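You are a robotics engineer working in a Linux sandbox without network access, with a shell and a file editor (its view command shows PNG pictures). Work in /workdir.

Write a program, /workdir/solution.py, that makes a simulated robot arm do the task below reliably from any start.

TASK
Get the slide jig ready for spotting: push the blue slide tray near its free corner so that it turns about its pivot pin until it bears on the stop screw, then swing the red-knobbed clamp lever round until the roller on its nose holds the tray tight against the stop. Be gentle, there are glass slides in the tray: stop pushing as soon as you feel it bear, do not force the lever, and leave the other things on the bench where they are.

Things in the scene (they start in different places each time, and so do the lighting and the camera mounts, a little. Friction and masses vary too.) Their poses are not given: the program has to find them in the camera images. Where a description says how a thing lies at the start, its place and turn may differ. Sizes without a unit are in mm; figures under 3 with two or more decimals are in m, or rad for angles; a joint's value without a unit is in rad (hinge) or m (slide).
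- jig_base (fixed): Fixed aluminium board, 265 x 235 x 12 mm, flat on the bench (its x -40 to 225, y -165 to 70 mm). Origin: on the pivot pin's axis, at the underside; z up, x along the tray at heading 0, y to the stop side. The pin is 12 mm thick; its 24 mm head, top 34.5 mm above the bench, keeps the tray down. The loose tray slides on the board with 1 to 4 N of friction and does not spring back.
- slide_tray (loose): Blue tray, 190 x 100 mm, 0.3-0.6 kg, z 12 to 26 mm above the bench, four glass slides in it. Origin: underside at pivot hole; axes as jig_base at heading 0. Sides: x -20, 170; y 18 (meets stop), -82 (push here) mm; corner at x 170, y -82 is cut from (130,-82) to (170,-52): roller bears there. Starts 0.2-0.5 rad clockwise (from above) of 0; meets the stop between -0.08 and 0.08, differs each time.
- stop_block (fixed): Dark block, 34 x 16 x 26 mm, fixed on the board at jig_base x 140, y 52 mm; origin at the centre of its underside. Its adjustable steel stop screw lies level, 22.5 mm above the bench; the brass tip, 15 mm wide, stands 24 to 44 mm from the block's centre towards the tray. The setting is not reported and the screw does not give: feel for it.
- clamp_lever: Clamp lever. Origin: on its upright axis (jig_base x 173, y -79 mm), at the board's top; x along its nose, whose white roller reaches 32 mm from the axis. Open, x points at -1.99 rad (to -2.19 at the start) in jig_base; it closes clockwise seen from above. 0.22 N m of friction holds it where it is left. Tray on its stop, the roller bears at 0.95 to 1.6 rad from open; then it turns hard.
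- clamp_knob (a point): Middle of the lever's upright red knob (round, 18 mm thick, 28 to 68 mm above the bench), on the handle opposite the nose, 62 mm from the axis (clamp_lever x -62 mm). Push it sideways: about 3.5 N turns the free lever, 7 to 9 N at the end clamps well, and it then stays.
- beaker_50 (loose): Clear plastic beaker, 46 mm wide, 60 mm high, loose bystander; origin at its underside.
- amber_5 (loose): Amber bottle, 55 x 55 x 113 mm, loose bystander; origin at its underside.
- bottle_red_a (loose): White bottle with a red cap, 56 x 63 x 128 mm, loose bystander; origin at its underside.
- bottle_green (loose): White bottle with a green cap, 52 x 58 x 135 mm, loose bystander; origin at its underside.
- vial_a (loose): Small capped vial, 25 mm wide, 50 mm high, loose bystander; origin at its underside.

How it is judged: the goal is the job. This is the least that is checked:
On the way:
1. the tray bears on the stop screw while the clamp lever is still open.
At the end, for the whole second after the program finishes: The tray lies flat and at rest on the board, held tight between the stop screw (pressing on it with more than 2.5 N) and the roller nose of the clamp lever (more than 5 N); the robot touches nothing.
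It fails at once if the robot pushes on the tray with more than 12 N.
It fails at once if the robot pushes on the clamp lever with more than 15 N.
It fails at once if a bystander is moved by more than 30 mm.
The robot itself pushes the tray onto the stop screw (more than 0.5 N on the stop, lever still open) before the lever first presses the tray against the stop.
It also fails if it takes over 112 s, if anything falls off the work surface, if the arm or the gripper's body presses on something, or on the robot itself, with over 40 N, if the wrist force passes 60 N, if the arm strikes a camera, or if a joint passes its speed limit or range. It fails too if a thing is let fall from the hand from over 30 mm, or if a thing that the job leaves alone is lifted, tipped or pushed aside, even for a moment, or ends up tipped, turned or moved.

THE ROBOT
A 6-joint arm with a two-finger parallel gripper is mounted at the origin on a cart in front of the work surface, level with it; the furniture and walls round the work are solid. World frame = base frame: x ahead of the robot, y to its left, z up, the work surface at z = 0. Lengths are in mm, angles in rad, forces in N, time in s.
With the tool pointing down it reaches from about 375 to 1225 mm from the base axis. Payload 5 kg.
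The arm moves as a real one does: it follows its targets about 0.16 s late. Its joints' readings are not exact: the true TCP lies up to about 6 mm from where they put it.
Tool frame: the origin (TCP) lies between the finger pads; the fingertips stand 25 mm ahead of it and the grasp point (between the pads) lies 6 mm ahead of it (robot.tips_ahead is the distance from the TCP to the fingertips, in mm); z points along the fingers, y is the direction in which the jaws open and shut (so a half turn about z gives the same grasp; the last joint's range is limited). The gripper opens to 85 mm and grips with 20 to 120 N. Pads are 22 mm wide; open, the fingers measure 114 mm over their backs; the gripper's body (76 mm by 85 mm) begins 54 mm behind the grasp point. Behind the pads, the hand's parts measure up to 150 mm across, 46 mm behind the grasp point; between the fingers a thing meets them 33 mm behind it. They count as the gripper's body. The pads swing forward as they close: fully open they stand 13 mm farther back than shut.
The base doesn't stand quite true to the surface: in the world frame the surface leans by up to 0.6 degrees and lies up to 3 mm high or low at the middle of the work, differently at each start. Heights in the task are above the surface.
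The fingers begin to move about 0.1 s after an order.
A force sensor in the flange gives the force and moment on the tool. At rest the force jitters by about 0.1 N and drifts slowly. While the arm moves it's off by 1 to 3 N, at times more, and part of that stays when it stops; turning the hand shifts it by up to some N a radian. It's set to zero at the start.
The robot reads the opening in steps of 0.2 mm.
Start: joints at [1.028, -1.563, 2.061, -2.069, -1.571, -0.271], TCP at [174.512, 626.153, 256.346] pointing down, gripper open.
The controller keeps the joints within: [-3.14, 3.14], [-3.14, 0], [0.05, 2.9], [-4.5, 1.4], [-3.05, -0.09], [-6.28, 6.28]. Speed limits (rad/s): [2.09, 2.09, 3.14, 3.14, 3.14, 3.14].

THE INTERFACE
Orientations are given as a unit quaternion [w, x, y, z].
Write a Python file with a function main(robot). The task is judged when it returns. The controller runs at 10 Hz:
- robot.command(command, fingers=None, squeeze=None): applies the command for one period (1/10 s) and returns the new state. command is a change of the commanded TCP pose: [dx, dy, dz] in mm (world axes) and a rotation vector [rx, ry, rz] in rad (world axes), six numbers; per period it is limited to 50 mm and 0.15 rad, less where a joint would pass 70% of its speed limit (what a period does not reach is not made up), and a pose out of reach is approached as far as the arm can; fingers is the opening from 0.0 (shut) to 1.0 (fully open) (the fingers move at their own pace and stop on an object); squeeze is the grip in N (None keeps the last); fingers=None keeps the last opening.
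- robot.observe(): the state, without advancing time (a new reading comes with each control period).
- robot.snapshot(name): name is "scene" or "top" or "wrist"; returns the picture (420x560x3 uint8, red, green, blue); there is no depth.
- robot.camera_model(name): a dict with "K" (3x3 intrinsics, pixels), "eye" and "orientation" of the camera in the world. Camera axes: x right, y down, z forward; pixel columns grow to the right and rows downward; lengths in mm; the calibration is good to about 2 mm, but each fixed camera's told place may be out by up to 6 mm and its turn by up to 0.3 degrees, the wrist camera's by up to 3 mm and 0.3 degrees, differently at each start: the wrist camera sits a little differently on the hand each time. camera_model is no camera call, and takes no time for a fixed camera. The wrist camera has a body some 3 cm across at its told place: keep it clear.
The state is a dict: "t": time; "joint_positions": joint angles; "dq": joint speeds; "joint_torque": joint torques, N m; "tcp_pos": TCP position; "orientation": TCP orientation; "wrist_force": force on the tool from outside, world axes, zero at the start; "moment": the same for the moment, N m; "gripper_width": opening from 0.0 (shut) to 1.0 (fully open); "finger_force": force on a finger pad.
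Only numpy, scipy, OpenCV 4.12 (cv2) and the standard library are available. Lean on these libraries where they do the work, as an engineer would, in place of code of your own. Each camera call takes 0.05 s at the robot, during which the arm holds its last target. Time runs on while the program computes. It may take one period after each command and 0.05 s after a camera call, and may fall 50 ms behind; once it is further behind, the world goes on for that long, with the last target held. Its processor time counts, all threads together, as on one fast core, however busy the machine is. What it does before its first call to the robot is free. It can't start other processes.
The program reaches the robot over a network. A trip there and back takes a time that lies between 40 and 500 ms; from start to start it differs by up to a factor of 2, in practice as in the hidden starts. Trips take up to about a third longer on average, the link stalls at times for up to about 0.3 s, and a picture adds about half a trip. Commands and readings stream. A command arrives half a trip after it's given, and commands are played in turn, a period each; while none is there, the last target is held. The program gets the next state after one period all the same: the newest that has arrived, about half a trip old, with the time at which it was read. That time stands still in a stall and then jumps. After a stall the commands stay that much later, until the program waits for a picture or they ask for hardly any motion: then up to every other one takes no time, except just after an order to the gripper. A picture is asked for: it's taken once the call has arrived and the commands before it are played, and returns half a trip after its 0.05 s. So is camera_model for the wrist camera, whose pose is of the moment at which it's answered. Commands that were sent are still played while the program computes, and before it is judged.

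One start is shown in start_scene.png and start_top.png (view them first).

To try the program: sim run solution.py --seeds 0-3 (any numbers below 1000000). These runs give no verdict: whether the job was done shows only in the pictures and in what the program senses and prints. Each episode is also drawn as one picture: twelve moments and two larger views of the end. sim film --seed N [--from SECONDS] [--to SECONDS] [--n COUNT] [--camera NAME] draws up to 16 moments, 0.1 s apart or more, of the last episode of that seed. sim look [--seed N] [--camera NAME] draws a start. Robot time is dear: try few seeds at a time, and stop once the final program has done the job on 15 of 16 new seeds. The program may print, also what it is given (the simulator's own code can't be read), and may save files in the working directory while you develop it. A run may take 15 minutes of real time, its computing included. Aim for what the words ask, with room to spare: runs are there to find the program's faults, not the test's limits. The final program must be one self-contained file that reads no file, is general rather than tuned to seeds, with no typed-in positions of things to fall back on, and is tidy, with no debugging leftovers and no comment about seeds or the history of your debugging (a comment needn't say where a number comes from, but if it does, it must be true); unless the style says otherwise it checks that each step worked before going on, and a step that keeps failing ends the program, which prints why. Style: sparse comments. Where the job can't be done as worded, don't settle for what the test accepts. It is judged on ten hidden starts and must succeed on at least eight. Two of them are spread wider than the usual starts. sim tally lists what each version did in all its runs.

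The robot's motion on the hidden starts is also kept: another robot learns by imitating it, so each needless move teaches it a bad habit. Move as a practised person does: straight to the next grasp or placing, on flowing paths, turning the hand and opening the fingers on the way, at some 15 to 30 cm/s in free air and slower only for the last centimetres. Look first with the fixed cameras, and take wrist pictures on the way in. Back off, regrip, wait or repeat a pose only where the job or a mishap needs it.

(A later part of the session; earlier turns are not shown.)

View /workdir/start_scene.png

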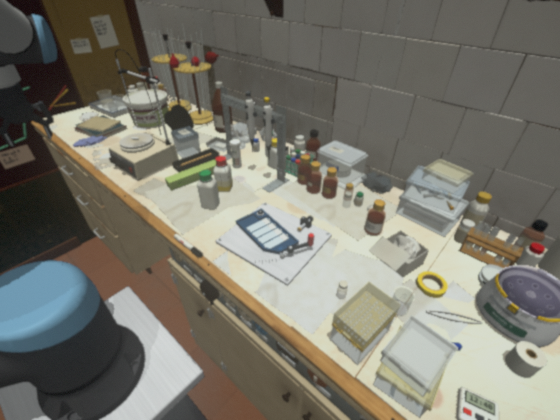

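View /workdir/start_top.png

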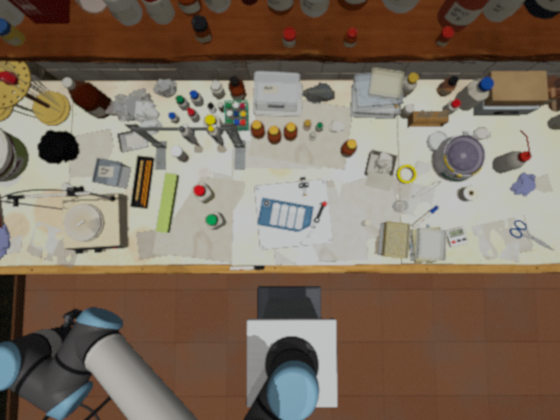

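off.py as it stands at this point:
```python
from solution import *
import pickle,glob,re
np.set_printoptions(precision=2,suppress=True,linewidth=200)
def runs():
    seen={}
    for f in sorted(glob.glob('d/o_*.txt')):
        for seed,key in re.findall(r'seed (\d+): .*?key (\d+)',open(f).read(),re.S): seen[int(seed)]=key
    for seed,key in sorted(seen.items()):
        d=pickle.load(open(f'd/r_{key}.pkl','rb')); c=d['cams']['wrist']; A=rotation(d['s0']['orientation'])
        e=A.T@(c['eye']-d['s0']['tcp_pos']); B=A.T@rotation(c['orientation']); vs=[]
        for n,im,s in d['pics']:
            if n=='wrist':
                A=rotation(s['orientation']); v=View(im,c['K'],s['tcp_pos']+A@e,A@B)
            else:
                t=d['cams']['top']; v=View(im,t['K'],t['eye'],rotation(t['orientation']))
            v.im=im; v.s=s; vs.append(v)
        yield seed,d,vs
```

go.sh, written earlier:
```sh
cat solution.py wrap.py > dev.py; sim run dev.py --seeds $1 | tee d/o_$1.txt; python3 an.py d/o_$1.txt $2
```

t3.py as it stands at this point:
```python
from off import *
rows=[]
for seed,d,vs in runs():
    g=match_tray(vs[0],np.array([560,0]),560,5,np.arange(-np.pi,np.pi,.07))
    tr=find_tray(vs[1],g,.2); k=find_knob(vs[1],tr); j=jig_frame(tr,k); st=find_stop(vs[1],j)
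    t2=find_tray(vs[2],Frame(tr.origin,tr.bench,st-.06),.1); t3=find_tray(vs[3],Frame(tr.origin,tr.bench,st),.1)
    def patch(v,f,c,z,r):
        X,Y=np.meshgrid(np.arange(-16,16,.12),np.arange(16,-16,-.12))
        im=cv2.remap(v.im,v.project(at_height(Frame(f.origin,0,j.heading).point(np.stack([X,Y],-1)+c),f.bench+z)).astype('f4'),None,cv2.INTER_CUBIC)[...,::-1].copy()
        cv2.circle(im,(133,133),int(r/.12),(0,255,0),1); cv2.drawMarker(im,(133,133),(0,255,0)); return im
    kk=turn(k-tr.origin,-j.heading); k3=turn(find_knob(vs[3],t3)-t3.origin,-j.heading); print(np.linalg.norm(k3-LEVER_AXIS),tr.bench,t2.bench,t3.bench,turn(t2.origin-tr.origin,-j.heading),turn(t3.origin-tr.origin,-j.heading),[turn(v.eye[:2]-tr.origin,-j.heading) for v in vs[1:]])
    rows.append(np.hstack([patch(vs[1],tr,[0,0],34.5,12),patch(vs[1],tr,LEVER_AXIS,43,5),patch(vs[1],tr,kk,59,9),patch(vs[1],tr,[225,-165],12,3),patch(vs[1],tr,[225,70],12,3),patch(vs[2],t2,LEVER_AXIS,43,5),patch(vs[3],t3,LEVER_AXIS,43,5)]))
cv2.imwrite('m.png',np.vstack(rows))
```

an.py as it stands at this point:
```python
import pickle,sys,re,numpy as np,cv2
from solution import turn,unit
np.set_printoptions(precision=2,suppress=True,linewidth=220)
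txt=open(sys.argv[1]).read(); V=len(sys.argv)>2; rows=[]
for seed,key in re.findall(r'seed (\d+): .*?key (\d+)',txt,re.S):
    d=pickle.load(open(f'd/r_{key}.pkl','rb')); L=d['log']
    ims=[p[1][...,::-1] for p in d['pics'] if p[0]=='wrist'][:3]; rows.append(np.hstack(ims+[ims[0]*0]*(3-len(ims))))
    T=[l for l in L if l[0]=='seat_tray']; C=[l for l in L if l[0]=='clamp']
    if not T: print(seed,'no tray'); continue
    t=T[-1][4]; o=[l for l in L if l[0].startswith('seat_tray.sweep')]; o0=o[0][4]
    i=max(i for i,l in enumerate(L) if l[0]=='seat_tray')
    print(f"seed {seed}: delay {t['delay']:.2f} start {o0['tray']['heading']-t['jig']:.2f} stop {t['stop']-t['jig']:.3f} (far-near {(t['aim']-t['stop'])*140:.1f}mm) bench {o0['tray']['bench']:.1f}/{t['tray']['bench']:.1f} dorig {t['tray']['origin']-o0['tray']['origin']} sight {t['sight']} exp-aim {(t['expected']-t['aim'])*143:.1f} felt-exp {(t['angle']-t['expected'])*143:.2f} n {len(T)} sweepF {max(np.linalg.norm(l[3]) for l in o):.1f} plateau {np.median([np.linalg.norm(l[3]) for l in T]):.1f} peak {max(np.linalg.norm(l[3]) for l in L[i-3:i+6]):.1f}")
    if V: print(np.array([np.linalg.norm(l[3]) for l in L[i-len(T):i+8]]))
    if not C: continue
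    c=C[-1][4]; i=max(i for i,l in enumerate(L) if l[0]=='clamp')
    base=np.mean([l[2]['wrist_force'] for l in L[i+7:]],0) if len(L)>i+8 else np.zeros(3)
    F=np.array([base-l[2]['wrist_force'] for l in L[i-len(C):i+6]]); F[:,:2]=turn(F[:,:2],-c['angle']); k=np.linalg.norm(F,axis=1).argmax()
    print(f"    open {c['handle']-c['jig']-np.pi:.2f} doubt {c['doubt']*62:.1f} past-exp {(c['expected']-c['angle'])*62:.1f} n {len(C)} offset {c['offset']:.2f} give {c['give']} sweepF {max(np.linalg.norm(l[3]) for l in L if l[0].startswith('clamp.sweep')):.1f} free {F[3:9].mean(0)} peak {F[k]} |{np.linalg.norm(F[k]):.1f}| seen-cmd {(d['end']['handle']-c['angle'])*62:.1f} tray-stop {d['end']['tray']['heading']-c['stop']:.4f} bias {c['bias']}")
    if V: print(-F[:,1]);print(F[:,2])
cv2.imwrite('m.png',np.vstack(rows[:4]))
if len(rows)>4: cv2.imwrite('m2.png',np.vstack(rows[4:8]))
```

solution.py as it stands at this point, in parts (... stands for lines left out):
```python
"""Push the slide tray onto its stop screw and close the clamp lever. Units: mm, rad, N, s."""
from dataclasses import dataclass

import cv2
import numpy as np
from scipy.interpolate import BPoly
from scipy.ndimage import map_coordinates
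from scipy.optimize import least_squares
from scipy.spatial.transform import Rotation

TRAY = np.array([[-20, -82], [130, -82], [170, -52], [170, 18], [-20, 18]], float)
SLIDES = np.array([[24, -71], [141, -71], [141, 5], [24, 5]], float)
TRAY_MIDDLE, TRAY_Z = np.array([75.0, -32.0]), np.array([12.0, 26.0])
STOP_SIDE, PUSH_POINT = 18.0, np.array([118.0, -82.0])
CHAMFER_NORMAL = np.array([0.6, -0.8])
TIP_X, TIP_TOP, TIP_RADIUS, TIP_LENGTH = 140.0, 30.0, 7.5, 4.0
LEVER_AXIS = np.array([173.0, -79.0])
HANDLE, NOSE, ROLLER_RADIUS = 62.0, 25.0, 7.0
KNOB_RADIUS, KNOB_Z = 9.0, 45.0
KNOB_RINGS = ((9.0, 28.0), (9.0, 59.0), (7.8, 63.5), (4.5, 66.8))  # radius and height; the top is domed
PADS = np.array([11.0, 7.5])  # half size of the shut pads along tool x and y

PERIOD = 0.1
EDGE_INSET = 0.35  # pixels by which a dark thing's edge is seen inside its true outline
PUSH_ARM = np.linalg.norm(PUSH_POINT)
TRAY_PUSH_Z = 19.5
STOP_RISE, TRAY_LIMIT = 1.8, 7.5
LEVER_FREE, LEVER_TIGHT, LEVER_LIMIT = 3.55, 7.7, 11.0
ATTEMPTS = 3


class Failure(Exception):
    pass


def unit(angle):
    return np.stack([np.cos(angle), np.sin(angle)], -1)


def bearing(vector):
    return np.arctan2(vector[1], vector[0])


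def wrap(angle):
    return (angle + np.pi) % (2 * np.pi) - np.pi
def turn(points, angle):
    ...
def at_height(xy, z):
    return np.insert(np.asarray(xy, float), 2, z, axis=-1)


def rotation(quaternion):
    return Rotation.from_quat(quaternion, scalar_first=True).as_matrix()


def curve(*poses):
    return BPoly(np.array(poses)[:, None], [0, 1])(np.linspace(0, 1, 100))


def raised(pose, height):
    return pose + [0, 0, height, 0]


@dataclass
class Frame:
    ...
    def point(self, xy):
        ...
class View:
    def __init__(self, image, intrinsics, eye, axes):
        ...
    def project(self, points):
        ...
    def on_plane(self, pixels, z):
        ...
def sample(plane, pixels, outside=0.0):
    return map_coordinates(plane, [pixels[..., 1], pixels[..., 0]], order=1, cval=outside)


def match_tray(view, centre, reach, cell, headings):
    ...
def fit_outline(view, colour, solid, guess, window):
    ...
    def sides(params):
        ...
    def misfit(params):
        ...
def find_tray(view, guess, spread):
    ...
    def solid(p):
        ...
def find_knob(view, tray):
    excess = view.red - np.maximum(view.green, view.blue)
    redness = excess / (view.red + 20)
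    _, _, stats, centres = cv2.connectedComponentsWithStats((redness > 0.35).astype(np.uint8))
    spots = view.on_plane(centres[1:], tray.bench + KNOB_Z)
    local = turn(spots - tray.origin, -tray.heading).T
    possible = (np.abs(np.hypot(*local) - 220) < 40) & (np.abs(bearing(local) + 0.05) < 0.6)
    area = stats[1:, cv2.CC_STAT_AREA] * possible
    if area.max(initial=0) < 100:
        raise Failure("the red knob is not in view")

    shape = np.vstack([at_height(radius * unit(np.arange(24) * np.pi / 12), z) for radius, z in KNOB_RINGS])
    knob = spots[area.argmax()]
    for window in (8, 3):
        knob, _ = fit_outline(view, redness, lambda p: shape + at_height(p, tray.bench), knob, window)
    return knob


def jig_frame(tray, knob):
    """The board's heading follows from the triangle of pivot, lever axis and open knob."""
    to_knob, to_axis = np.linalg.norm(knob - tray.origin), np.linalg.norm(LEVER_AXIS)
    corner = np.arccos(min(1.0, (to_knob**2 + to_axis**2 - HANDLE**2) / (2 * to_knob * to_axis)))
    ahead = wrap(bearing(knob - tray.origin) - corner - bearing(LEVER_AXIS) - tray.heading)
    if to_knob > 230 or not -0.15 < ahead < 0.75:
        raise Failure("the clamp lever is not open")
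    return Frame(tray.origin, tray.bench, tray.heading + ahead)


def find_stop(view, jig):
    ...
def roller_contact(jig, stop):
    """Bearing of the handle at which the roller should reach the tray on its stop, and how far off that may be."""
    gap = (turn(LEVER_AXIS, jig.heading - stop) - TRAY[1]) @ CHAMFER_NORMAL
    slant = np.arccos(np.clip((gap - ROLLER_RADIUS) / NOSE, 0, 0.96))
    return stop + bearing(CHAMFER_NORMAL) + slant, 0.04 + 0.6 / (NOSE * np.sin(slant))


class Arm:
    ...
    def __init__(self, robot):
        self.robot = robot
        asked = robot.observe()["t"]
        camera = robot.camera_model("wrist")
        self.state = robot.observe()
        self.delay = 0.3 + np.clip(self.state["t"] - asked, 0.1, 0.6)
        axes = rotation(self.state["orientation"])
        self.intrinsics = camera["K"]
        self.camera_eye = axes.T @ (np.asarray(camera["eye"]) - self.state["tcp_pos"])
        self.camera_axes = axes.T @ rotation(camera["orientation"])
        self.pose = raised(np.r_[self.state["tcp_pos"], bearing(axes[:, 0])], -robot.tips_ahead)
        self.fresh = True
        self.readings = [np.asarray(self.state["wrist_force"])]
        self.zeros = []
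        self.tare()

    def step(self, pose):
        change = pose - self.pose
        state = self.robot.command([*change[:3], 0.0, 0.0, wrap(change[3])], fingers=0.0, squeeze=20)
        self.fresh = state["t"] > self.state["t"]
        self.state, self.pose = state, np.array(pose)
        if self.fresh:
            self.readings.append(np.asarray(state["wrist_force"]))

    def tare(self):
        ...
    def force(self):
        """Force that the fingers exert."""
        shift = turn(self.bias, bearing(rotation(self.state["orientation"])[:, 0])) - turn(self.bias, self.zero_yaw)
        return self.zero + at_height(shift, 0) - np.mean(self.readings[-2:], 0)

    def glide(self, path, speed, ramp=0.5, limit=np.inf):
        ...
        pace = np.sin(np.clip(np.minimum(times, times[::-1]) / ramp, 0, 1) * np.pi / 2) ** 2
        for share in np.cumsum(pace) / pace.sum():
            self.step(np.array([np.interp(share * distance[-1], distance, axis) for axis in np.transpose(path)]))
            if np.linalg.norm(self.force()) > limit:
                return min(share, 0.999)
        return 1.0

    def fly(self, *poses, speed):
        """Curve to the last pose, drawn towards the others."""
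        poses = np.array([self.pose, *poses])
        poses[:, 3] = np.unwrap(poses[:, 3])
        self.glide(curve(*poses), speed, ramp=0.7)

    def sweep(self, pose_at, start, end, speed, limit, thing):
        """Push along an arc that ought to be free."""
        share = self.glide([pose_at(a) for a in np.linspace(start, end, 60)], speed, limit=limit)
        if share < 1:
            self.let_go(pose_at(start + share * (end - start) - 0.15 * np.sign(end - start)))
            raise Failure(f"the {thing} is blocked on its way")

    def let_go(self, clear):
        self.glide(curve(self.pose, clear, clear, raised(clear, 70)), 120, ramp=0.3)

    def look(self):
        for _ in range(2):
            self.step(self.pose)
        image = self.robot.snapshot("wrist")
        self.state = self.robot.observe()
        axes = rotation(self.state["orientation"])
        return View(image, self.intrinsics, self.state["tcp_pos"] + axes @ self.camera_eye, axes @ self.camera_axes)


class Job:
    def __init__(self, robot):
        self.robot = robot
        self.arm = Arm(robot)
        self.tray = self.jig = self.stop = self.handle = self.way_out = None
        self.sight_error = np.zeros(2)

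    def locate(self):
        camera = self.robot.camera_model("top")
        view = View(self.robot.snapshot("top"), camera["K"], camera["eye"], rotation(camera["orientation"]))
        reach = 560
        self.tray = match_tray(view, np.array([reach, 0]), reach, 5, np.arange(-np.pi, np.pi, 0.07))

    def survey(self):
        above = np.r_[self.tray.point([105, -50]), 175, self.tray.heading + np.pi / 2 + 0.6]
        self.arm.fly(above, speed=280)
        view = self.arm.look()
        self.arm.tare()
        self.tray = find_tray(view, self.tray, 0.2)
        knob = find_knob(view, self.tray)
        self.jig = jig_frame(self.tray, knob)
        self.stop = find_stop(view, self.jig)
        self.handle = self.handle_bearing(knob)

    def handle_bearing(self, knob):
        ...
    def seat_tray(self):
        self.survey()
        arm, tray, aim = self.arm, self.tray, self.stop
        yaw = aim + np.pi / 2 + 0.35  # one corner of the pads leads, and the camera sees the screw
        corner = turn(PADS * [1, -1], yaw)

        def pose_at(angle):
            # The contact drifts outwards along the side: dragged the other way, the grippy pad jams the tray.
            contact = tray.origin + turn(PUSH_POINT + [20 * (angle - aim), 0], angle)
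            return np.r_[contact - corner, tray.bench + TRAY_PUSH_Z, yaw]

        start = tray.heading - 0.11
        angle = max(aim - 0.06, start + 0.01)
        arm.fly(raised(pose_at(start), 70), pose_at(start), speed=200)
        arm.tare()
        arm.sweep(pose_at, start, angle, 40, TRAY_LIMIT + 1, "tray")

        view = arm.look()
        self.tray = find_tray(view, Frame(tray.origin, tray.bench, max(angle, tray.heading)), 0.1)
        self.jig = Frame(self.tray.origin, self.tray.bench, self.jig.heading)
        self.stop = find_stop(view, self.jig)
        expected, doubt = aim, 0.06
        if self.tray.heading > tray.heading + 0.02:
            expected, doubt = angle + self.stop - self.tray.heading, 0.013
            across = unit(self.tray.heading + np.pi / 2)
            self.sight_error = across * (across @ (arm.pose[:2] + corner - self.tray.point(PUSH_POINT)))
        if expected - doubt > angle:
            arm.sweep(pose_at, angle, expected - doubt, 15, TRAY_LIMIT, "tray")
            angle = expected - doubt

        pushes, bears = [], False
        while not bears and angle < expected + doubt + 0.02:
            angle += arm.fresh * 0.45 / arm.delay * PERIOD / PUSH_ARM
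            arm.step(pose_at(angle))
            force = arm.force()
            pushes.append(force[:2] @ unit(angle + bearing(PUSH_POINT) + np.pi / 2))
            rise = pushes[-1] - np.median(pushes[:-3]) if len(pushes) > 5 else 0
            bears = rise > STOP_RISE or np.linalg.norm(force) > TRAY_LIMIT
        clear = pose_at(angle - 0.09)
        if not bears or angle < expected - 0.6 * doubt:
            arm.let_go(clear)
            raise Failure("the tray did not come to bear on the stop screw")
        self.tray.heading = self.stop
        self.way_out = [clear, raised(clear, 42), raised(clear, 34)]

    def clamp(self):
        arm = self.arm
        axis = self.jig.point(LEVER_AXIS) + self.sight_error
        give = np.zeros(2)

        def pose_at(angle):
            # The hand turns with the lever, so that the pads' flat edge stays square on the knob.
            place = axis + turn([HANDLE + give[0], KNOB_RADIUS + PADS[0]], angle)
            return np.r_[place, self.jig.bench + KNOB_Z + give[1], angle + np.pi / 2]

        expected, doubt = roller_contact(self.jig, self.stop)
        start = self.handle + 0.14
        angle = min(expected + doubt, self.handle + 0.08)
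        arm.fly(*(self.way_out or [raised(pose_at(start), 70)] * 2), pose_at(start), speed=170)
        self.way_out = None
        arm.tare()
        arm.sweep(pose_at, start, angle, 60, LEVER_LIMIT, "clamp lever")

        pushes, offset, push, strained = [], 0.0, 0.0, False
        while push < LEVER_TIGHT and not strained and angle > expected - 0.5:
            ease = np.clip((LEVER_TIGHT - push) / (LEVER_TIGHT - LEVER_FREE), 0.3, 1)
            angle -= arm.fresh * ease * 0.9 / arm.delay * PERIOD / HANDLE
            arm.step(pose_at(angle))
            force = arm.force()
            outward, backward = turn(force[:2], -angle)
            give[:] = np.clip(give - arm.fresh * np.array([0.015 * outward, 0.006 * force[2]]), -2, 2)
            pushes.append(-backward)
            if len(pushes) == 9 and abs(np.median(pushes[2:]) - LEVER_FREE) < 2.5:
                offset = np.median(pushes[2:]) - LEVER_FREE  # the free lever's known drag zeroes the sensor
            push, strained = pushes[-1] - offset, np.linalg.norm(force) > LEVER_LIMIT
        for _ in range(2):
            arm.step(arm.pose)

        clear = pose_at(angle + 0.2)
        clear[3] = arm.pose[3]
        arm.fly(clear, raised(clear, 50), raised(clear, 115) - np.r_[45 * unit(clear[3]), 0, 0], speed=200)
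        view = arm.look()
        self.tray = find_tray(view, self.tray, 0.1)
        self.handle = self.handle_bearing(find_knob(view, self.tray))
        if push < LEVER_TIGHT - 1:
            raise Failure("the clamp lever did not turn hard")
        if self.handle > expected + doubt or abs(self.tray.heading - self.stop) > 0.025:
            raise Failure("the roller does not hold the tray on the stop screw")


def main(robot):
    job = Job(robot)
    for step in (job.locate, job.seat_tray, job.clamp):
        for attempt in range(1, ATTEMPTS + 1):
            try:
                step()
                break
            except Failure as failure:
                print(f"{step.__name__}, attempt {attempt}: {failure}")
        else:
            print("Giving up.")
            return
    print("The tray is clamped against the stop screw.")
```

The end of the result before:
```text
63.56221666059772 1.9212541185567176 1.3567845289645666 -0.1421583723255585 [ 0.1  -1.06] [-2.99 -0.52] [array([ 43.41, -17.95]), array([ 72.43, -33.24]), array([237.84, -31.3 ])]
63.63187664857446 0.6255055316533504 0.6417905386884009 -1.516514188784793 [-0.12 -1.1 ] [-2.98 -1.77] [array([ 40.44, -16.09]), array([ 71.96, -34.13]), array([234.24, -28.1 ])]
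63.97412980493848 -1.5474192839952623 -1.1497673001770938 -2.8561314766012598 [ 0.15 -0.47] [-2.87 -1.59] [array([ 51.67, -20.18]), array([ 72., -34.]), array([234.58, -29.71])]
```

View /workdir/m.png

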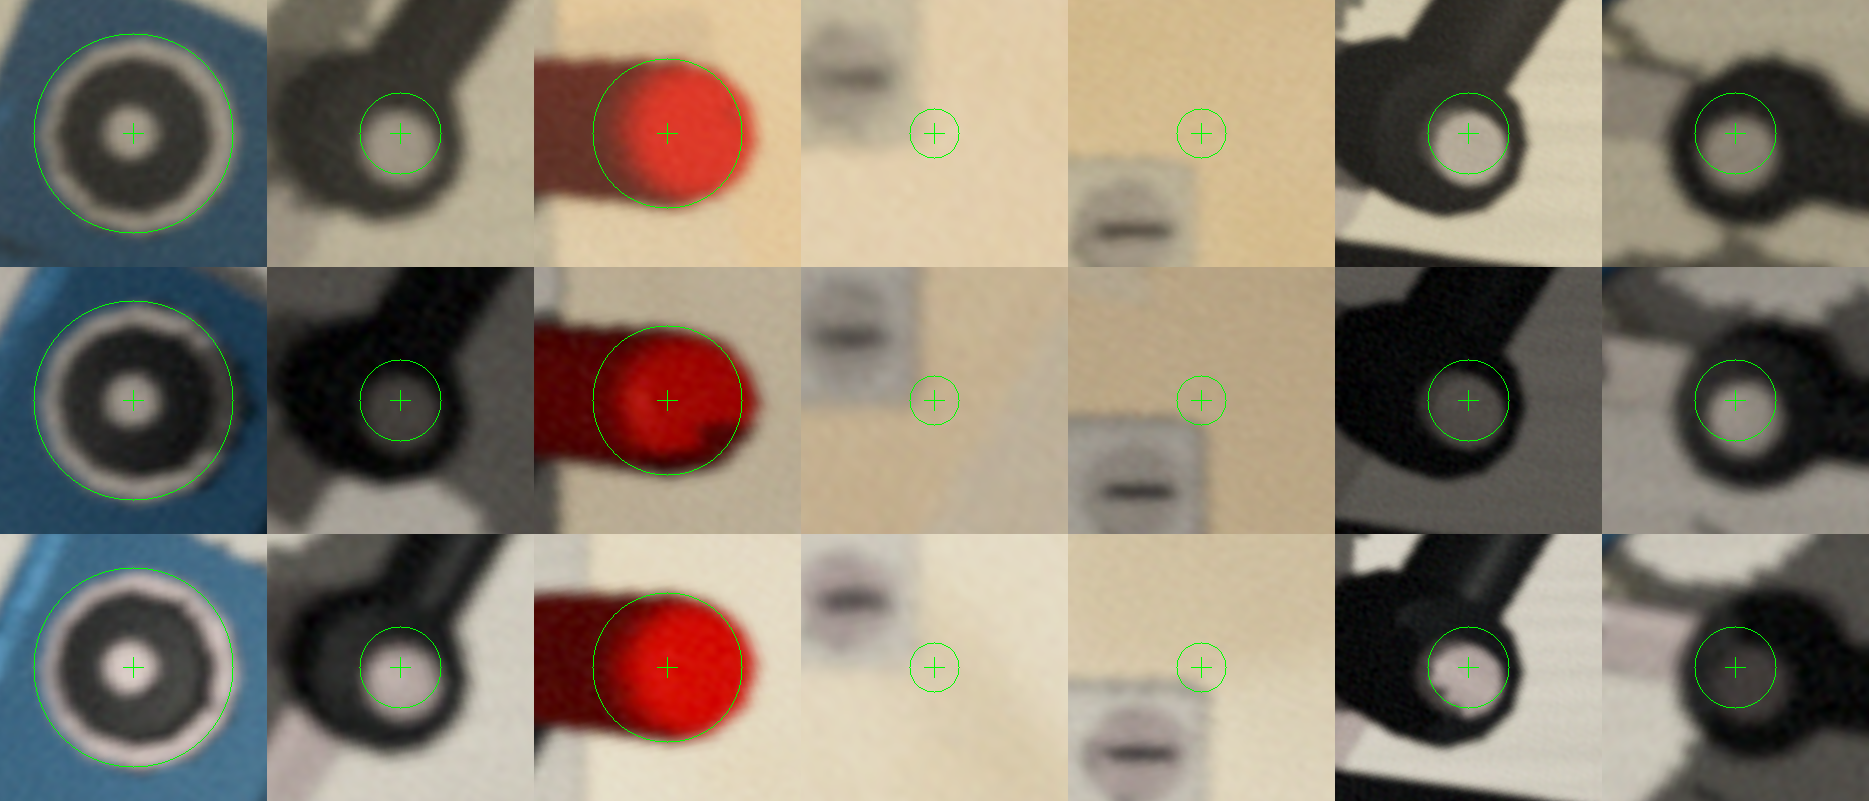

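```bash
cd /workdir; python3 - <<'E'
s=open('solution.py').read()
def rep(a,b):
    global s
    assert s.count(a)==1,a
    s=s.replace(a,b)
rep('''def jig_frame(tray, knob):
    """The board's heading follows from the triangle of pivot, lever axis and open knob."""''','''def find_jig(view, tray, knob):
    """The board's heading: from the triangle of pivot, lever axis and open knob, refined on the axle's cap."""''')
rep('''    return Frame(tray.origin, tray.bench, tray.heading + ahead)
''','''
    def cap(p):
        return at_height(tray.origin + turn(LEVER_AXIS + CAP_RADIUS * circle(), p[0]), tray.bench + CAP_Z)

    heading = np.array([tray.heading + ahead])
    for window in (3.5, 2):
        heading, _ = fit_outline(view, np.log(view.green + 10), cap, heading, window)
    return Frame(tray.origin, tray.bench, heading[0])
''')
rep("jig_frame(self.tray, knob)","find_jig(view, self.tray, knob)")
rep("radius * unit(np.arange(24) * np.pi / 12)","radius * circle()")
rep("def bearing(vector):","def circle():\n    return unit(np.arange(24) * np.pi / 12)\n\n\ndef bearing(vector):")
rep("LEVER_AXIS = np.array([173.0, -79.0])","LEVER_AXIS, CAP_RADIUS, CAP_Z = np.array([173.0, -79.0]), 5.0, 43.0")
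rep("CHAMFER_NORMAL = np.array([0.6, -0.8])","CHAMFER_NORMAL, PIVOT_PLAY = np.array([0.6, -0.8]), 0.5")
rep("@ CHAMFER_NORMAL\n","@ CHAMFER_NORMAL + PIVOT_PLAY\n")
rep("pushes, offset, push, strained = [], 0.0, 0.0, False","pushes, drag, push, strained = [], np.inf, 0.0, False")
rep('''            if len(pushes) == 9 and abs(np.median(pushes[2:]) - LEVER_FREE) < 2.5:
                offset = np.median(pushes[2:]) - LEVER_FREE  # the free lever's known drag zeroes the sensor
''','''            if len(pushes) >= 7:
                drag = min(drag, np.mean(pushes[-7:]))
            offset = drag - LEVER_FREE if abs(drag - LEVER_FREE) < 2.5 else 0.0  # the known drag zeroes the sensor
''')
rep("raised(clear, 115) - np.r_[45 * unit(clear[3]), 0, 0], speed=200)","raised(clear, 70), np.r_[axis - 20 * unit(clear[3]), 160, clear[3]], speed=200)")
open('solution.py','w').write(s)
E
sed -i 's/jig_frame(tr,k)/find_jig(vs[1],tr,k)/' t3.py; python3 t3.py; cp m.png m3.png; sh go.sh 4-7 v
```

View /workdir/m.png

```text
63.81198526374512 1.9212541185567176 1.3574583776230698 -0.12777442947968443 [ 0.11 -1.06] [-2.98 -0.56] [array([ 43.57, -17.56]), array([ 72.73, -32.59]), array([238.12, -29.16])]
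63.934771098948296 0.6255055316533504 0.6408226529668425 -1.5186650805818542 [-0.11 -1.1 ] [-2.97 -1.79] [array([ 40.56, -15.79]), array([ 72.2, -33.6]), array([234.44, -26.39])]
64.2843754149848 -1.5474192839952623 -1.1492494483157387 -2.849287959280839 [ 0.15 -0.47] [-2.84 -1.61] [array([ 51.82, -19.78]), array([ 72.26, -33.45]), array([234.8 , -27.91])]
seed 4: ran (25.37 s, 0.06 s of it while the program computed)
  peaks (forces smoothed over 0.04 s; joint_speed as a share of its limit): {'wrist_N': 9.07, 'joint_speed': 0.33}
  printed:
    The tray is clamped against the stop screw.
    key 1857371
seed 5: ran (24.52 s, 0.16 s of it while the program computed)
  peaks (forces smoothed over 0.04 s; joint_speed as a share of its limit): {'wrist_N': 8.16, 'joint_speed': 0.32}
  printed:
    The tray is clamped against the stop screw.
    key 1835392
seed 6: ran (28.59 s, 0.11 s of it while the program computed)
  peaks (forces smoothed over 0.04 s; joint_speed as a share of its limit): {'wrist_N': 7.46, 'joint_speed': 0.32}
  printed:
    The tray is clamped against the stop screw.
    key 1848720
seed 7: ran (25.57 s, 0.11 s of it while the program computed)
  peaks (forces smoothed over 0.04 s; joint_speed as a share of its limit): {'wrist_N': 8.85, 'joint_speed': 0.34}
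  printed:
    The tray is clamped against the stop screw.
    key 1836753
seed 4 drawn, picture: /workdir/pics/film_11_4.png
seed 5 drawn, picture: /workdir/pics/film_11_5.png
seed 6 drawn, picture: /workdir/pics/film_11_6.png
seed 7 drawn, picture: /workdir/pics/film_11_7.png
4 run
seed 4: delay 0.40 start -0.45 stop 0.010 (far-near -0.1mm) bench 1.8/1.7 dorig [-0.61 -0.18] sight [ 0.32 -0.07] exp-aim -0.2 felt-exp 0.38 n 20 sweepF 2.1 plateau 1.8 peak 4.8
[1.47 1.44 1.32 1.67 1.59 1.58 1.62 1.61 1.72 1.69 1.74 1.82 1.87 1.83 1.76 2.12 2.07 1.93 2.25 2.6  3.22 3.95 4.32 4.8  4.69 2.57 0.81 0.49]
    open -2.19 doubt 4.6 past-exp 5.5 n 64 offset 0.48 give [ 0.57 -0.22] sweepF 7.3 free [-2.51 -4.22  1.14] peak [ 0.58 -8.88  1.86] |9.1| seen-cmd 1.9 tray-stop -0.0041 bias [-1.85  1.82]
[4.93 4.79 5.29 4.76 4.58 4.01 4.14 4.07 3.78 4.49 4.4  4.03 3.41 3.66 3.62 3.28 3.65 3.74 4.24 3.91 4.35 4.23 3.8  4.19 4.45 4.19 4.34 4.73 4.76 4.55 4.08 4.19 4.14 4.56 4.73 4.2  4.4  4.38 4.44 4.4  4.64 4.07 4.64
 4.8  5.37 5.64 6.14 6.6  7.   7.2  7.02 7.26 7.27 7.4  7.1  7.36 7.4  7.75 7.61 7.31 7.84 8.14 8.3  8.45 8.6  8.88 8.84 6.71 0.5  0.56]
[ 1.4   1.44  1.19  2.1   1.46  1.3   1.26  0.94 -0.2   0.45 -0.4  -0.45 -0.38 -0.75 -0.54 -0.56 -0.83 -0.74 -0.38 -0.23 -0.3  -0.04 -0.02  0.01 -0.11 -0.12  0.71  0.44  0.68  0.44  0.51  0.53  0.02  0.08  0.11  0.37
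  0.46 -0.07 -0.06  0.14 -0.16  0.2  -0.18  0.47  0.98  0.77  1.03  1.86  1.49  1.86  1.95  2.2   2.03  1.88  2.08  1.67  1.92  1.71  1.72  1.63  1.41  1.61  1.5   1.32  1.51  1.86  1.98  0.68  0.54  1.08]
seed 5: delay 0.40 start -0.49 stop 0.009 (far-near -0.3mm) bench -1.5/-1.3 dorig [-0.95  0.75] sight [-1.3   0.15] exp-aim -2.6 felt-exp 0.60 n 22 sweepF 1.5 plateau 1.0 peak 4.1
[0.81 0.72 1.05 1.14 1.09 0.99 0.84 0.91 1.04 1.21 1.33 1.11 1.02 1.05 1.04 0.84 0.75 0.9  0.99 1.13 1.26 1.62 2.08 2.64 3.25 3.85 4.07 2.45 0.81 1.11]
    open -2.24 doubt 4.6 past-exp 4.5 n 55 offset -0.63 give [ 0.55 -0.41] sweepF 7.9 free [-3.12 -4.18  2.66] peak [-0.64 -8.33  1.63] |8.5| seen-cmd 1.4 tray-stop -0.0053 bias [2.04 1.5 ]
[ 4.31  4.72  4.88  3.74  4.52  4.15  4.43  4.2   4.03  4.28  3.75  3.46  3.02  3.2   3.02  3.17  3.45  2.99  2.89  3.34  2.85  3.49  3.18  4.13  4.44  4.23  3.56  3.7   4.05  4.21  3.84  3.73  3.99  4.05  3.91  4.03
  4.19  4.23  4.46  5.01  4.99  5.71  6.13  6.24  6.45  6.23  6.64  6.76  6.74  7.01  7.31  7.37  7.46  7.49  7.47  8.02  8.31  8.33  6.88  0.89 -0.86]
[ 4.73  4.43  3.6   3.5   3.28  2.75  2.68  2.19  1.6   1.16  1.05  0.56 -0.16 -0.15 -0.52 -0.12  0.05 -0.22 -0.05  0.08  0.45  0.62  0.53  0.65  0.54  0.68  0.53  0.29  0.13  0.38 -0.08  0.08  0.39  0.07  0.07  0.39
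  0.05  0.13 -0.26  0.56  0.41  0.73  1.06  1.33  1.02  1.64  1.58  1.6   1.96  1.87  1.76  1.56  1.67  1.48  1.12  1.27  1.39  1.63  0.92  0.64  0.2 ]
seed 6: delay 0.40 start -0.41 stop 0.067 (far-near -0.3mm) bench 5.4/5.4 dorig [-0.48  0.24] sight [ 0.65 -0.03] exp-aim 0.5 felt-exp 0.83 n 24 sweepF 1.6 plateau 0.7 peak 3.2
[0.72 0.71 0.64 0.85 0.99 0.86 0.69 0.79 0.85 0.93 0.69 0.55 0.61 0.66 0.62 0.54 0.48 0.4  0.37 0.62 0.68 0.79 0.96 1.41 2.06 2.52 2.78 3.18 3.05 0.46 1.34 1.22]
    open -2.23 doubt 6.0 past-exp 7.9 n 90 offset 0.31 give [ 0.78 -0.3 ] sweepF 6.4 free [-0.67 -5.03  1.03] peak [ 0.75 -7.9  -0.13] |7.9| seen-cmd 2.2 tray-stop -0.0033 bias [ 2.53 -0.96]
[ 4.77  5.35  5.69  5.53  5.51  5.17  4.66  4.81  4.51  4.39  3.72  3.52  3.62  3.96  3.27  3.74  3.85  4.05  3.53  3.86  3.53  3.46  3.56  3.69  3.91  4.21  3.91  3.86  3.91  4.1   4.06  4.39  4.52  4.09  4.5   4.25
  4.56  3.96  3.85  3.94  4.05  3.71  3.91  4.1   4.33  4.2   4.23  4.13  4.24  5.1   4.97  5.03  5.06  4.85  5.28  5.16  5.73  5.09  5.5   5.35  5.69  5.12  5.87  5.64  5.76  5.64  5.98  6.    6.22  6.48  6.78  6.81
  6.67  6.7   6.99  7.03  6.89  7.05  7.47  7.57  7.22  7.64  7.57  7.59  7.67  7.4   7.44  7.82  7.78  7.9   7.85  7.58  7.5   6.67  0.89 -0.33]
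[ 1.1   2.27  2.07  1.35  2.    1.33  0.67  0.36  0.49  0.12 -0.34 -0.05 -0.28 -0.22 -0.   -0.41 -0.55 -0.97 -0.39 -0.62 -0.87 -0.94 -0.87 -1.07 -0.73 -0.62 -0.36 -0.55 -0.44 -0.56  0.03 -0.4  -0.61 -0.53 -0.68 -0.51
 -0.53 -0.55 -0.76 -0.52 -0.72 -0.53 -0.84 -0.72 -0.43 -0.34 -0.55  0.14  0.29  0.26  0.67  0.37  0.31 -0.17  0.38  0.05  0.7   0.69  0.77  0.85  0.83  0.63  1.14  1.11  1.5   1.49  1.22  1.17  0.95  1.25  0.28  0.65
  0.74  0.66  0.32  0.32  0.16  0.52  0.7   0.3   0.32  0.37  0.61  0.5   0.53  0.11  0.16  0.16  0.34 -0.13 -0.26 -0.36 -0.18 -0.5  -0.56  0.79]
seed 7: delay 0.40 start -0.27 stop 0.035 (far-near -0.2mm) bench 2.5/2.8 dorig [-0.35  0.79] sight [ 1.27 -0.17] exp-aim 1.2 felt-exp 0.83 n 25 sweepF 1.9 plateau 1.6 peak 5.9
[1.11 1.61 1.91 1.72 1.51 1.59 1.54 1.51 1.64 1.6  1.5  1.57 1.59 1.38 1.43 1.55 1.49 1.45 1.61 1.78 1.98 1.98 2.33 2.69 3.06 3.63 4.31 5.07 5.74 5.88 4.   1.11 1.09]
    open -2.13 doubt 5.0 past-exp 5.1 n 62 offset 0.50 give [ 0.66 -0.26] sweepF 7.5 free [-2.82 -5.44  1.62] peak [-0.5  -8.87  2.56] |9.2| seen-cmd 2.1 tray-stop -0.0050 bias [ 1.14 -1.77]
[4.81 5.58 5.75 5.69 5.69 5.49 5.3  5.14 5.35 4.99 4.87 4.61 4.74 4.4  4.52 4.31 4.49 4.45 4.56 4.35 4.39 3.99 4.02 4.14 4.5  4.63 4.67 4.56 5.1  4.44 5.21 5.57 4.86 5.19 4.95 4.6  4.56 4.8  4.41 4.72 5.09 4.7  5.47
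 5.65 5.81 6.27 6.7  6.82 7.14 7.03 7.28 7.06 7.49 7.43 7.72 7.69 7.7  7.94 7.98 8.21 8.28 8.59 8.12 8.65 8.87 7.73 2.1  0.46]
[ 0.54  2.05  2.36  2.07  1.71  1.65  1.42  1.55  1.3   1.33  0.92  1.02  0.65  0.74  0.47  0.84  0.4   0.6   1.29  0.65  0.35  0.98  0.5   0.77  0.56  0.96  1.22  1.1   0.94  0.88  1.71  1.91  1.54  1.76  1.65  1.64
  1.6   1.73  1.55  1.39  1.45  1.24  1.73  1.84  2.22  2.1   2.46  2.61  2.51  2.91  2.92  2.87  2.81  2.84  2.75  2.75  3.    3.1   2.63  2.75  2.74  2.95  2.8   2.56  2.56  2.35 -0.1   0.43]
```

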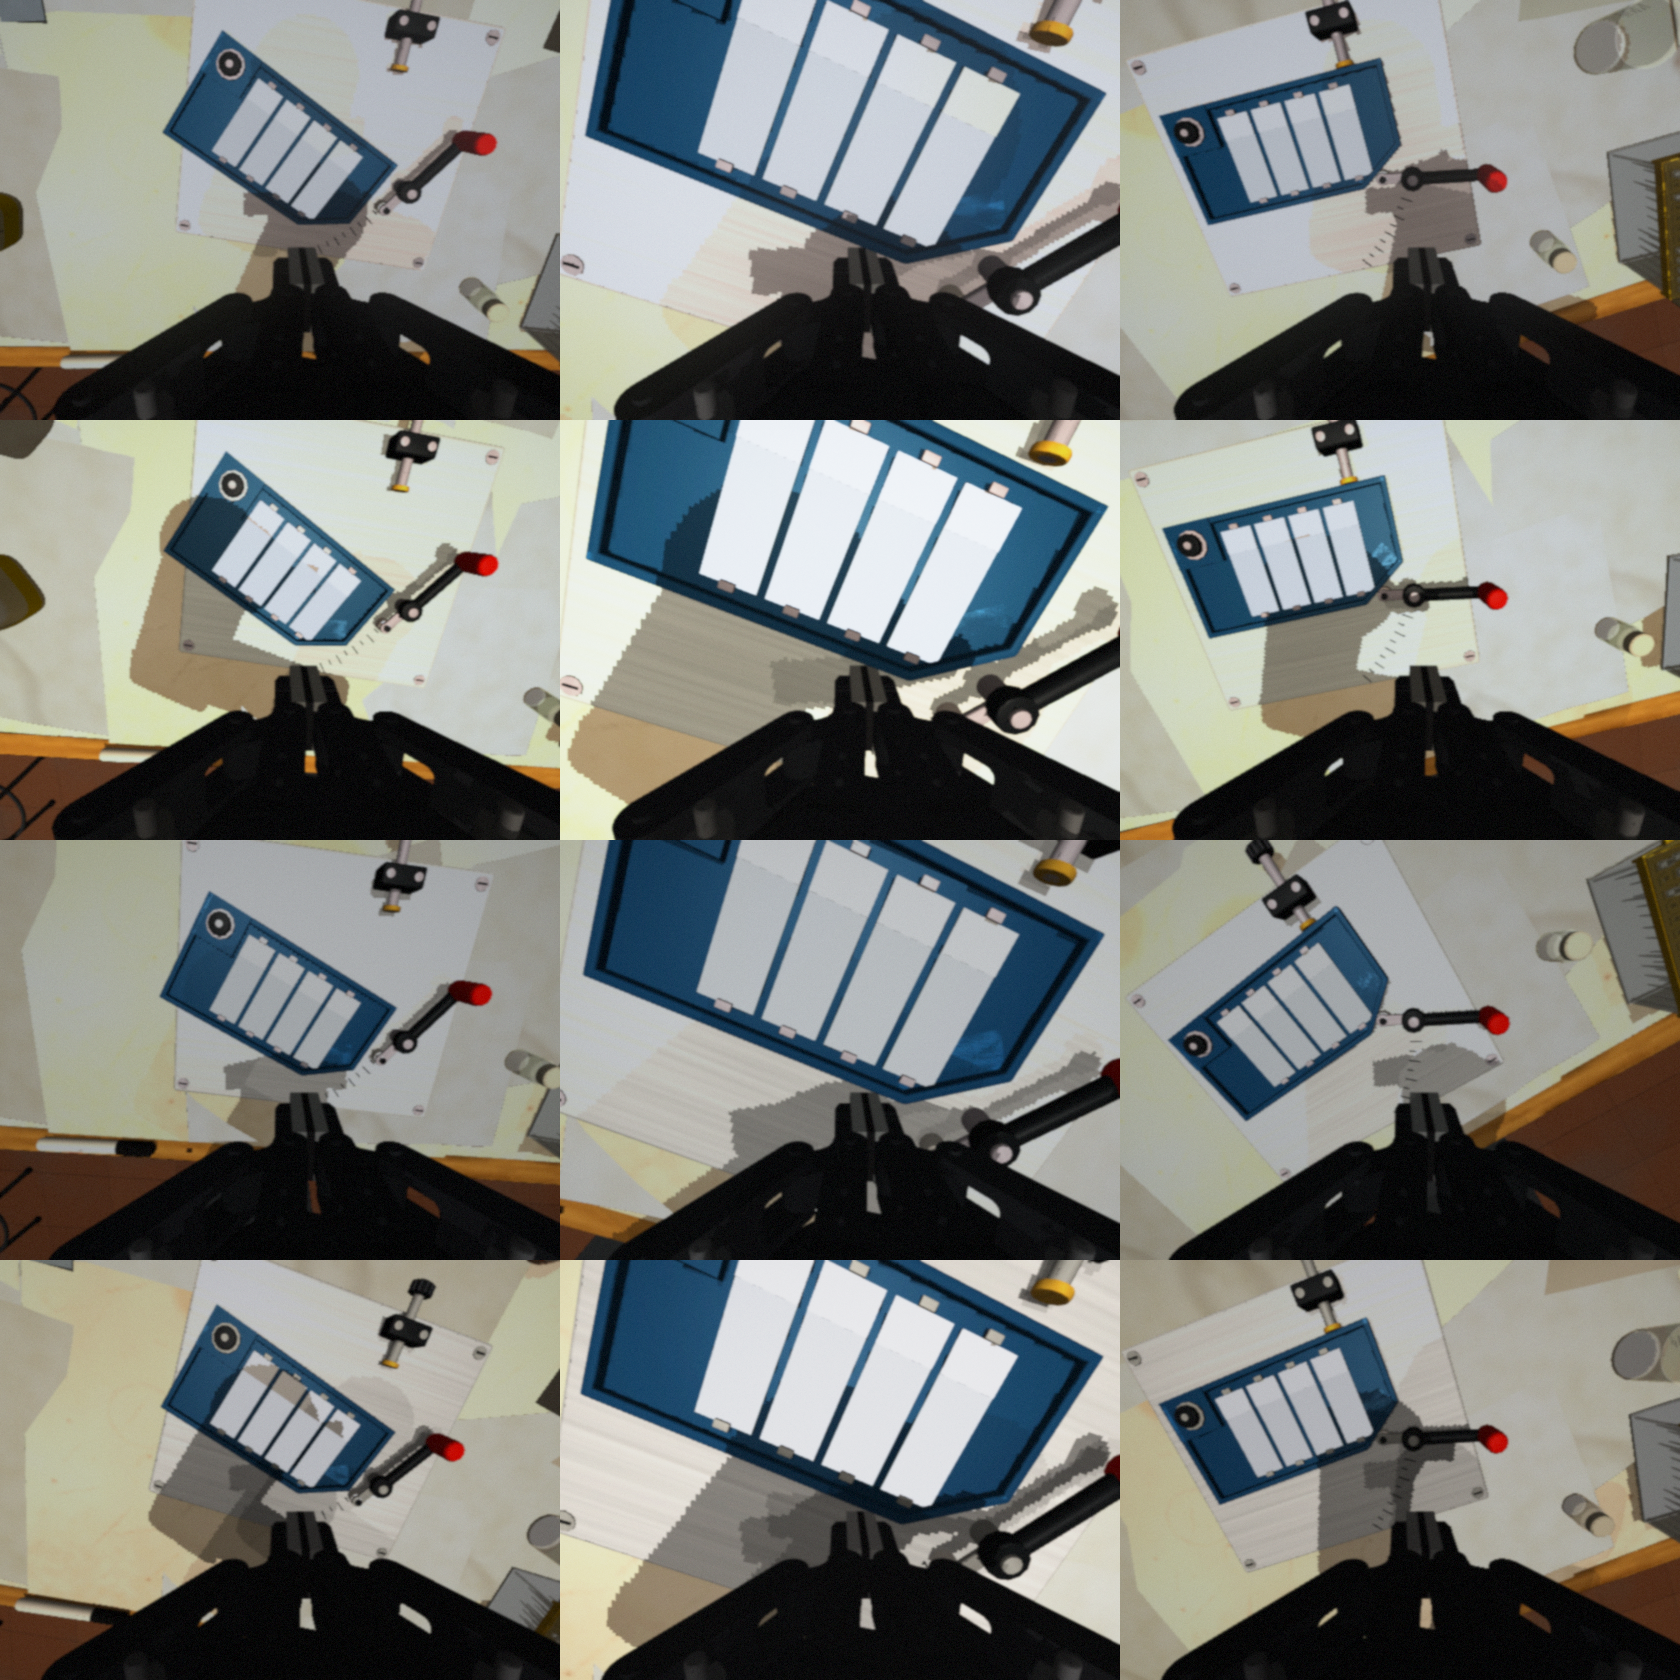

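```bash
cd /workdir; python3 - <<'E'
s=open('solution.py').read()
def rep(a,b):
    global s
    assert s.count(a)==1,a
    s=s.replace(a,b)
rep("from scipy.interpolate import BPoly\nfrom scipy.ndimage import map_coordinates","from scipy import ndimage\nfrom scipy.interpolate import BPoly")
rep("return map_coordinates","return ndimage.map_coordinates")
rep("3.55, 7.7, 11.0","3.55, 8.0, 11.5")
rep("STOP_RISE, TRAY_LIMIT = 1.8, 7.5","STOP_RISE, TRAY_LIMIT = 1.8, 7.0")
rep("KNOB_RADIUS, KNOB_Z = 9.0, 45.0","KNOB_RADIUS, KNOB_Z = 9.0, 47.0")
rep("along tool x and y\n","along tool x and y\nHAND_FLEX = 1.5  # how far the fingers trail their target against the free lever\n")
rep('''    excess = view.red - np.maximum(view.green, view.blue)
    redness = excess / (view.red + 20)
    _, _, stats, centres''','''    redness = (view.red - np.maximum(view.green, view.blue) - np.abs(view.green - view.blue)) / (view.red + 20)
    count, labels, stats, centres''')
rep("redness > 0.35","redness > 0.3")
rep('''    area = stats[1:, cv2.CC_STAT_AREA] * possible
    if area.max(initial=0) < 100:''','''    possible &= stats[1:, cv2.CC_STAT_AREA] > 100
    if not possible.any():''')
rep("spots[area.argmax()]","spots[np.argmax(possible * ndimage.mean(redness, labels, np.arange(1, count)))]")
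rep("        self.fresh = True\n","        self.way_out = []\n        self.fresh = True\n")
a=s.index("    def fly("); b=s.index("    def look(")
s=s[:a]+'''    def fly(self, *poses, speed):
        """Curve out of any contact and on to the last pose, drawn towards the others."""
        poses = np.array([self.pose, *self.way_out, *poses])
        poses[:, 3] = np.unwrap(poses[:, 3])
        self.way_out = []
        self.glide(BPoly(poses[:, None], [0, 1])(np.linspace(0, 1, 100)), speed, ramp=0.7)

    def leave_by(self, place):
        clear = np.r_[place[:2], self.pose[2:]]
        self.way_out = [clear, raised(clear, 42), raised(clear, 38)]

    def sweep(self, pose_at, start, end, speed, limit):
        """Push along an arc that ought to be free."""
        share = self.glide([pose_at(a) for a in np.linspace(start, end, 60)], speed, limit=limit)
        self.leave_by(pose_at(start + share * (end - start) - 0.15 * np.sign(end - start)))
        if share < 1:
            raise Failure("something blocks the way")

'''+s[b:]
rep('''def curve(*poses):
    return BPoly(np.array(poses)[:, None], [0, 1])(np.linspace(0, 1, 100))


''','')
rep('''        self.pose = raised(np.r_[self.state["tcp_pos"], bearing(axes[:, 0])], -robot.tips_ahead)
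''','''        self.pose = self.measured_pose()
''')
rep('''    def step(self, pose):''','''    def measured_pose(self):
        yaw = bearing(rotation(self.state["orientation"])[:, 0])
        return raised(np.r_[self.state["tcp_pos"], yaw], -self.robot.tips_ahead)

    def step(self, pose):''')
rep('''bearing(rotation(self.state["orientation"])[:, 0])) - turn''','''self.measured_pose()[3]) - turn''')
rep('''        self.state = self.robot.observe()
''','''        self.state = self.robot.observe()
        if np.linalg.norm((self.measured_pose() - self.pose)[:3]) > 2 and np.abs(self.state["dq"]).max() < 0.005:
            self.pose = self.measured_pose()  # the controller cut a move short
''')
rep("self.stop = self.handle = self.way_out = None","self.stop = self.handle = None")
rep('''        reach = 560
        self.tray = match_tray(view, np.array([reach, 0]), reach, 5, np.arange(-np.pi, np.pi, 0.07))''','''        self.tray = match_tray(view, np.array([np.mean(REACH), 0]), 580, 5, np.arange(-np.pi, np.pi, 0.07))''')
rep("PERIOD = 0.1\n","PERIOD, REACH = 0.1, (375.0, 1225.0)\n")
rep("np.pi / 2 + 0.35 ","np.pi / 2 + 0.4 ")
rep('40, TRAY_LIMIT + 1, "tray")','40, TRAY_LIMIT)')
rep('15, TRAY_LIMIT, "tray")','15, TRAY_LIMIT)')
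rep("self.tray.heading, 0.013","self.tray.heading, 0.012 + abs(self.stop - aim)")
rep('''        clear = pose_at(angle - 0.09)
        if not bears or angle < expected - 0.6 * doubt:
            arm.let_go(clear)
''','''        arm.leave_by(pose_at(angle - 0.09))
        if not bears or angle < expected - doubt + 0.007:
''')
rep("        self.way_out = [clear, raised(clear, 42), raised(clear, 34)]\n","")
rep("KNOB_RADIUS + PADS[0]]","KNOB_RADIUS + PADS[0] - HAND_FLEX]")
rep("self.handle + 0.14","self.handle + 0.22")
rep("self.handle + 0.08","self.handle + 0.1")
rep('''        arm.fly(*(self.way_out or [raised(pose_at(start), 70)] * 2), pose_at(start), speed=170)
        self.way_out = None
''','''        from_above = [] if arm.way_out and self.tries == 1 else [raised(pose_at(start), 70)] * 2
        arm.fly(*from_above, pose_at(start), speed=170)
''')
rep("[] if arm.way_out and self.tries == 1 else [raised(pose_at(start), 70)] * 2","[raised(pose_at(start), 70)] * 2 if arm.pose[2] > self.jig.bench + TRAY_Z[1] else []")
rep('60, LEVER_LIMIT, "clamp lever")','60, LEVER_LIMIT)')
rep("0.3, 1)\n            angle -= arm.fresh * ease * 0.9 / arm.delay * PERIOD / HANDLE","0.35, 1)\n            angle -= arm.fresh * ease * 0.19 * doubt / arm.delay * PERIOD")
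a=s.index("        clear = pose_at(angle + 0.2)"); b=s.index("        view = arm.look()\n        self.tray = find_tray(view, self.tray, 0.1)")
s=s[:a]+'''        arm.leave_by(pose_at(angle + 0.2))
        arm.fly(np.r_[axis - 20 * unit(arm.pose[3]), 160, arm.pose[3]], speed=200)
'''+s[b:]
rep('''        for _ in range(2):
            arm.step(arm.pose)
''','')
rep('''            print("Giving up.")
''','''            if job.arm.way_out:
                job.arm.fly(speed=100)
            print(f"Giving up: {step.__name__} failed {ATTEMPTS} times.")
''')
open('solution.py','w').write(s)
E
for s in $(seq 200 219); do sim look --seed $s --camera top >/dev/null; done
cat > t4.py <<'E'
from off import *
import solution
mm=cv2.minMaxLoc; rec=[]
def spy(a): rec.append(a); return mm(a)
cv2.minMaxLoc=spy
def margin(v):
    rec.clear(); f=match_tray(v,np.array([800,0]),580,5,np.arange(-np.pi,np.pi,.07)); S=np.array(rec); h,r,c=np.unravel_index(S.argmax(),S.shape); b=S.max()
    flip=S[(np.arange(90)-h+12)%90>24,max(r-20,0):r+20,c-20:c+20].max(); S[:,max(r-20,0):r+20,c-20:c+20]=0
    return f,'%s %.2f best %.2f flip %.2f else %.2f'%(f.origin,f.heading,b,flip,S.max())
fo=solution.fit_outline; Q=[]
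def f2(*a):
    r=fo(*a); Q.append(r[1]); return r
solution.fit_outline=f2
for seed,d,vs in runs():
    g,t=margin(vs[0]); Q.clear()
    tr=find_tray(vs[1],g,.2); k=find_knob(vs[1],tr); j=find_jig(vs[1],tr,k)
    L=[l for l in d['log'] if l[0].startswith('clamp.sweep')]; h=L[0][4]['handle']
    a=[(wrap(bearing(rotation(l[2]['orientation'])[:,0])-np.pi/2-h)*62,np.linalg.norm(l[2]['wrist_force']-L[1][2]['wrist_force'])) for l in L]
    i=next(i for i,x in enumerate(a) if x[1]>2.5)
    print(seed,t,'err',tr.origin-g.origin,'%.2f'%(tr.heading-g.heading),'knob contact between %.1f and %.1f'%(a[i-1][0],a[i][0]),np.array(Q))
m=d['cams']['top']
for f in sorted(glob.glob('pics/look_*.png')):
    if f.split('_')[1] not in('7.png','8.png'): print(f,margin(View(cv2.imread(f)[...,::-1],m['K'],m['eye'],rotation(m['orientation'])))[1])
E
python3 t4.py
```

```text
1 [618.96 100.2 ] -1.81 best 0.56 flip 0.48 else 0.31 err [ 2.75 -6.75] 0.04 knob contact between 1.8 and -2.1 [1.   1.   1.   0.85 0.88 0.96 1.  ]
2 [648.35 129.46] -2.16 best 0.60 flip 0.52 else 0.31 err [-2.11 -9.9 ] -0.05 knob contact between 5.1 and 1.9 [1.   1.   1.   0.73 0.77 1.   1.  ]
3 [542.58  87.73] -1.95 best 0.52 flip 0.45 else 0.31 err [4.14 1.1 ] -0.04 knob contact between 4.6 and 1.2 [0.98 1.   1.   0.88 0.84 0.88 1.  ]
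4 [648.35   9.46] -2.16 best 0.68 flip 0.58 else 0.35 err [ 9.63 -6.87] -0.02 knob contact between 3.9 and 0.3 [0.99 1.   1.   0.85 0.84 0.92 1.  ]
5 [625.08  79.13] -2.09 best 0.64 flip 0.53 else 0.33 err [ 9.75 -7.6 ] -0.05 knob contact between 1.9 and -2.0 [0.97 0.99 1.   0.69 0.65 0.75 0.88]
6 [580.08  19.13] -2.09 best 0.58 flip 0.49 else 0.32 err [-5.93  1.49] 0.07 knob contact between 3.9 and 0.3 [1.   1.   1.   0.85 0.86 1.   1.  ]
7 [667.58  27.73] -1.95 best 0.68 flip 0.58 else 0.36 err [-0.39 -2.7 ] 0.01 knob contact between 2.2 and -1.7 [0.99 1.   1.   0.85 0.82 1.   1.  ]
pics/look_1.png [655.08   4.13] -2.09 best 0.57 flip 0.48 else 0.31
pics/look_10.png [667.58  27.73] -1.95 best 0.68 flip 0.58 else 0.36
pics/look_11.png [553.96  85.2 ] -1.81 best 0.58 flip 0.48 else 0.32
pics/look_12.png [543.96 105.2 ] -1.81 best 0.55 flip 0.48 else 0.32
pics/look_13.png [572.58 -47.27] -1.95 best 0.31 flip 0.29 else 0.19
pics/look_14.png [658.35  84.46] -2.16 best 0.58 flip 0.52 else 0.32
pics/look_15.png [645.08  49.13] -2.09 best 0.65 flip 0.54 else 0.34
Traceback (most recent call last):
  File "/workdir/t4.py", line 23, in <module>
    if f.split('_')[1] not in('7.png','8.png'): print(f,margin(View(cv2.imread(f)[...,::-1],m['K'],m['eye'],rotation(m['orientation'])))[1])
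                                                        ~~~~~~^^^^^^^^^^^^^^^^^^^^^^^^^^^^^^^^^^^^^^^^^^^^^^^^^^^^^^^^^^^^^^^^^^^^^^^^^^
  File "/workdir/t4.py", line 8, in margin
    flip=S[(np.arange(90)-h+12)%90>24,max(r-20,0):r+20,c-20:c+20].max(); S[:,max(r-20,0):r+20,c-20:c+20]=0
ValueError: zero-size array to reduction operation maximum which has no identity
```

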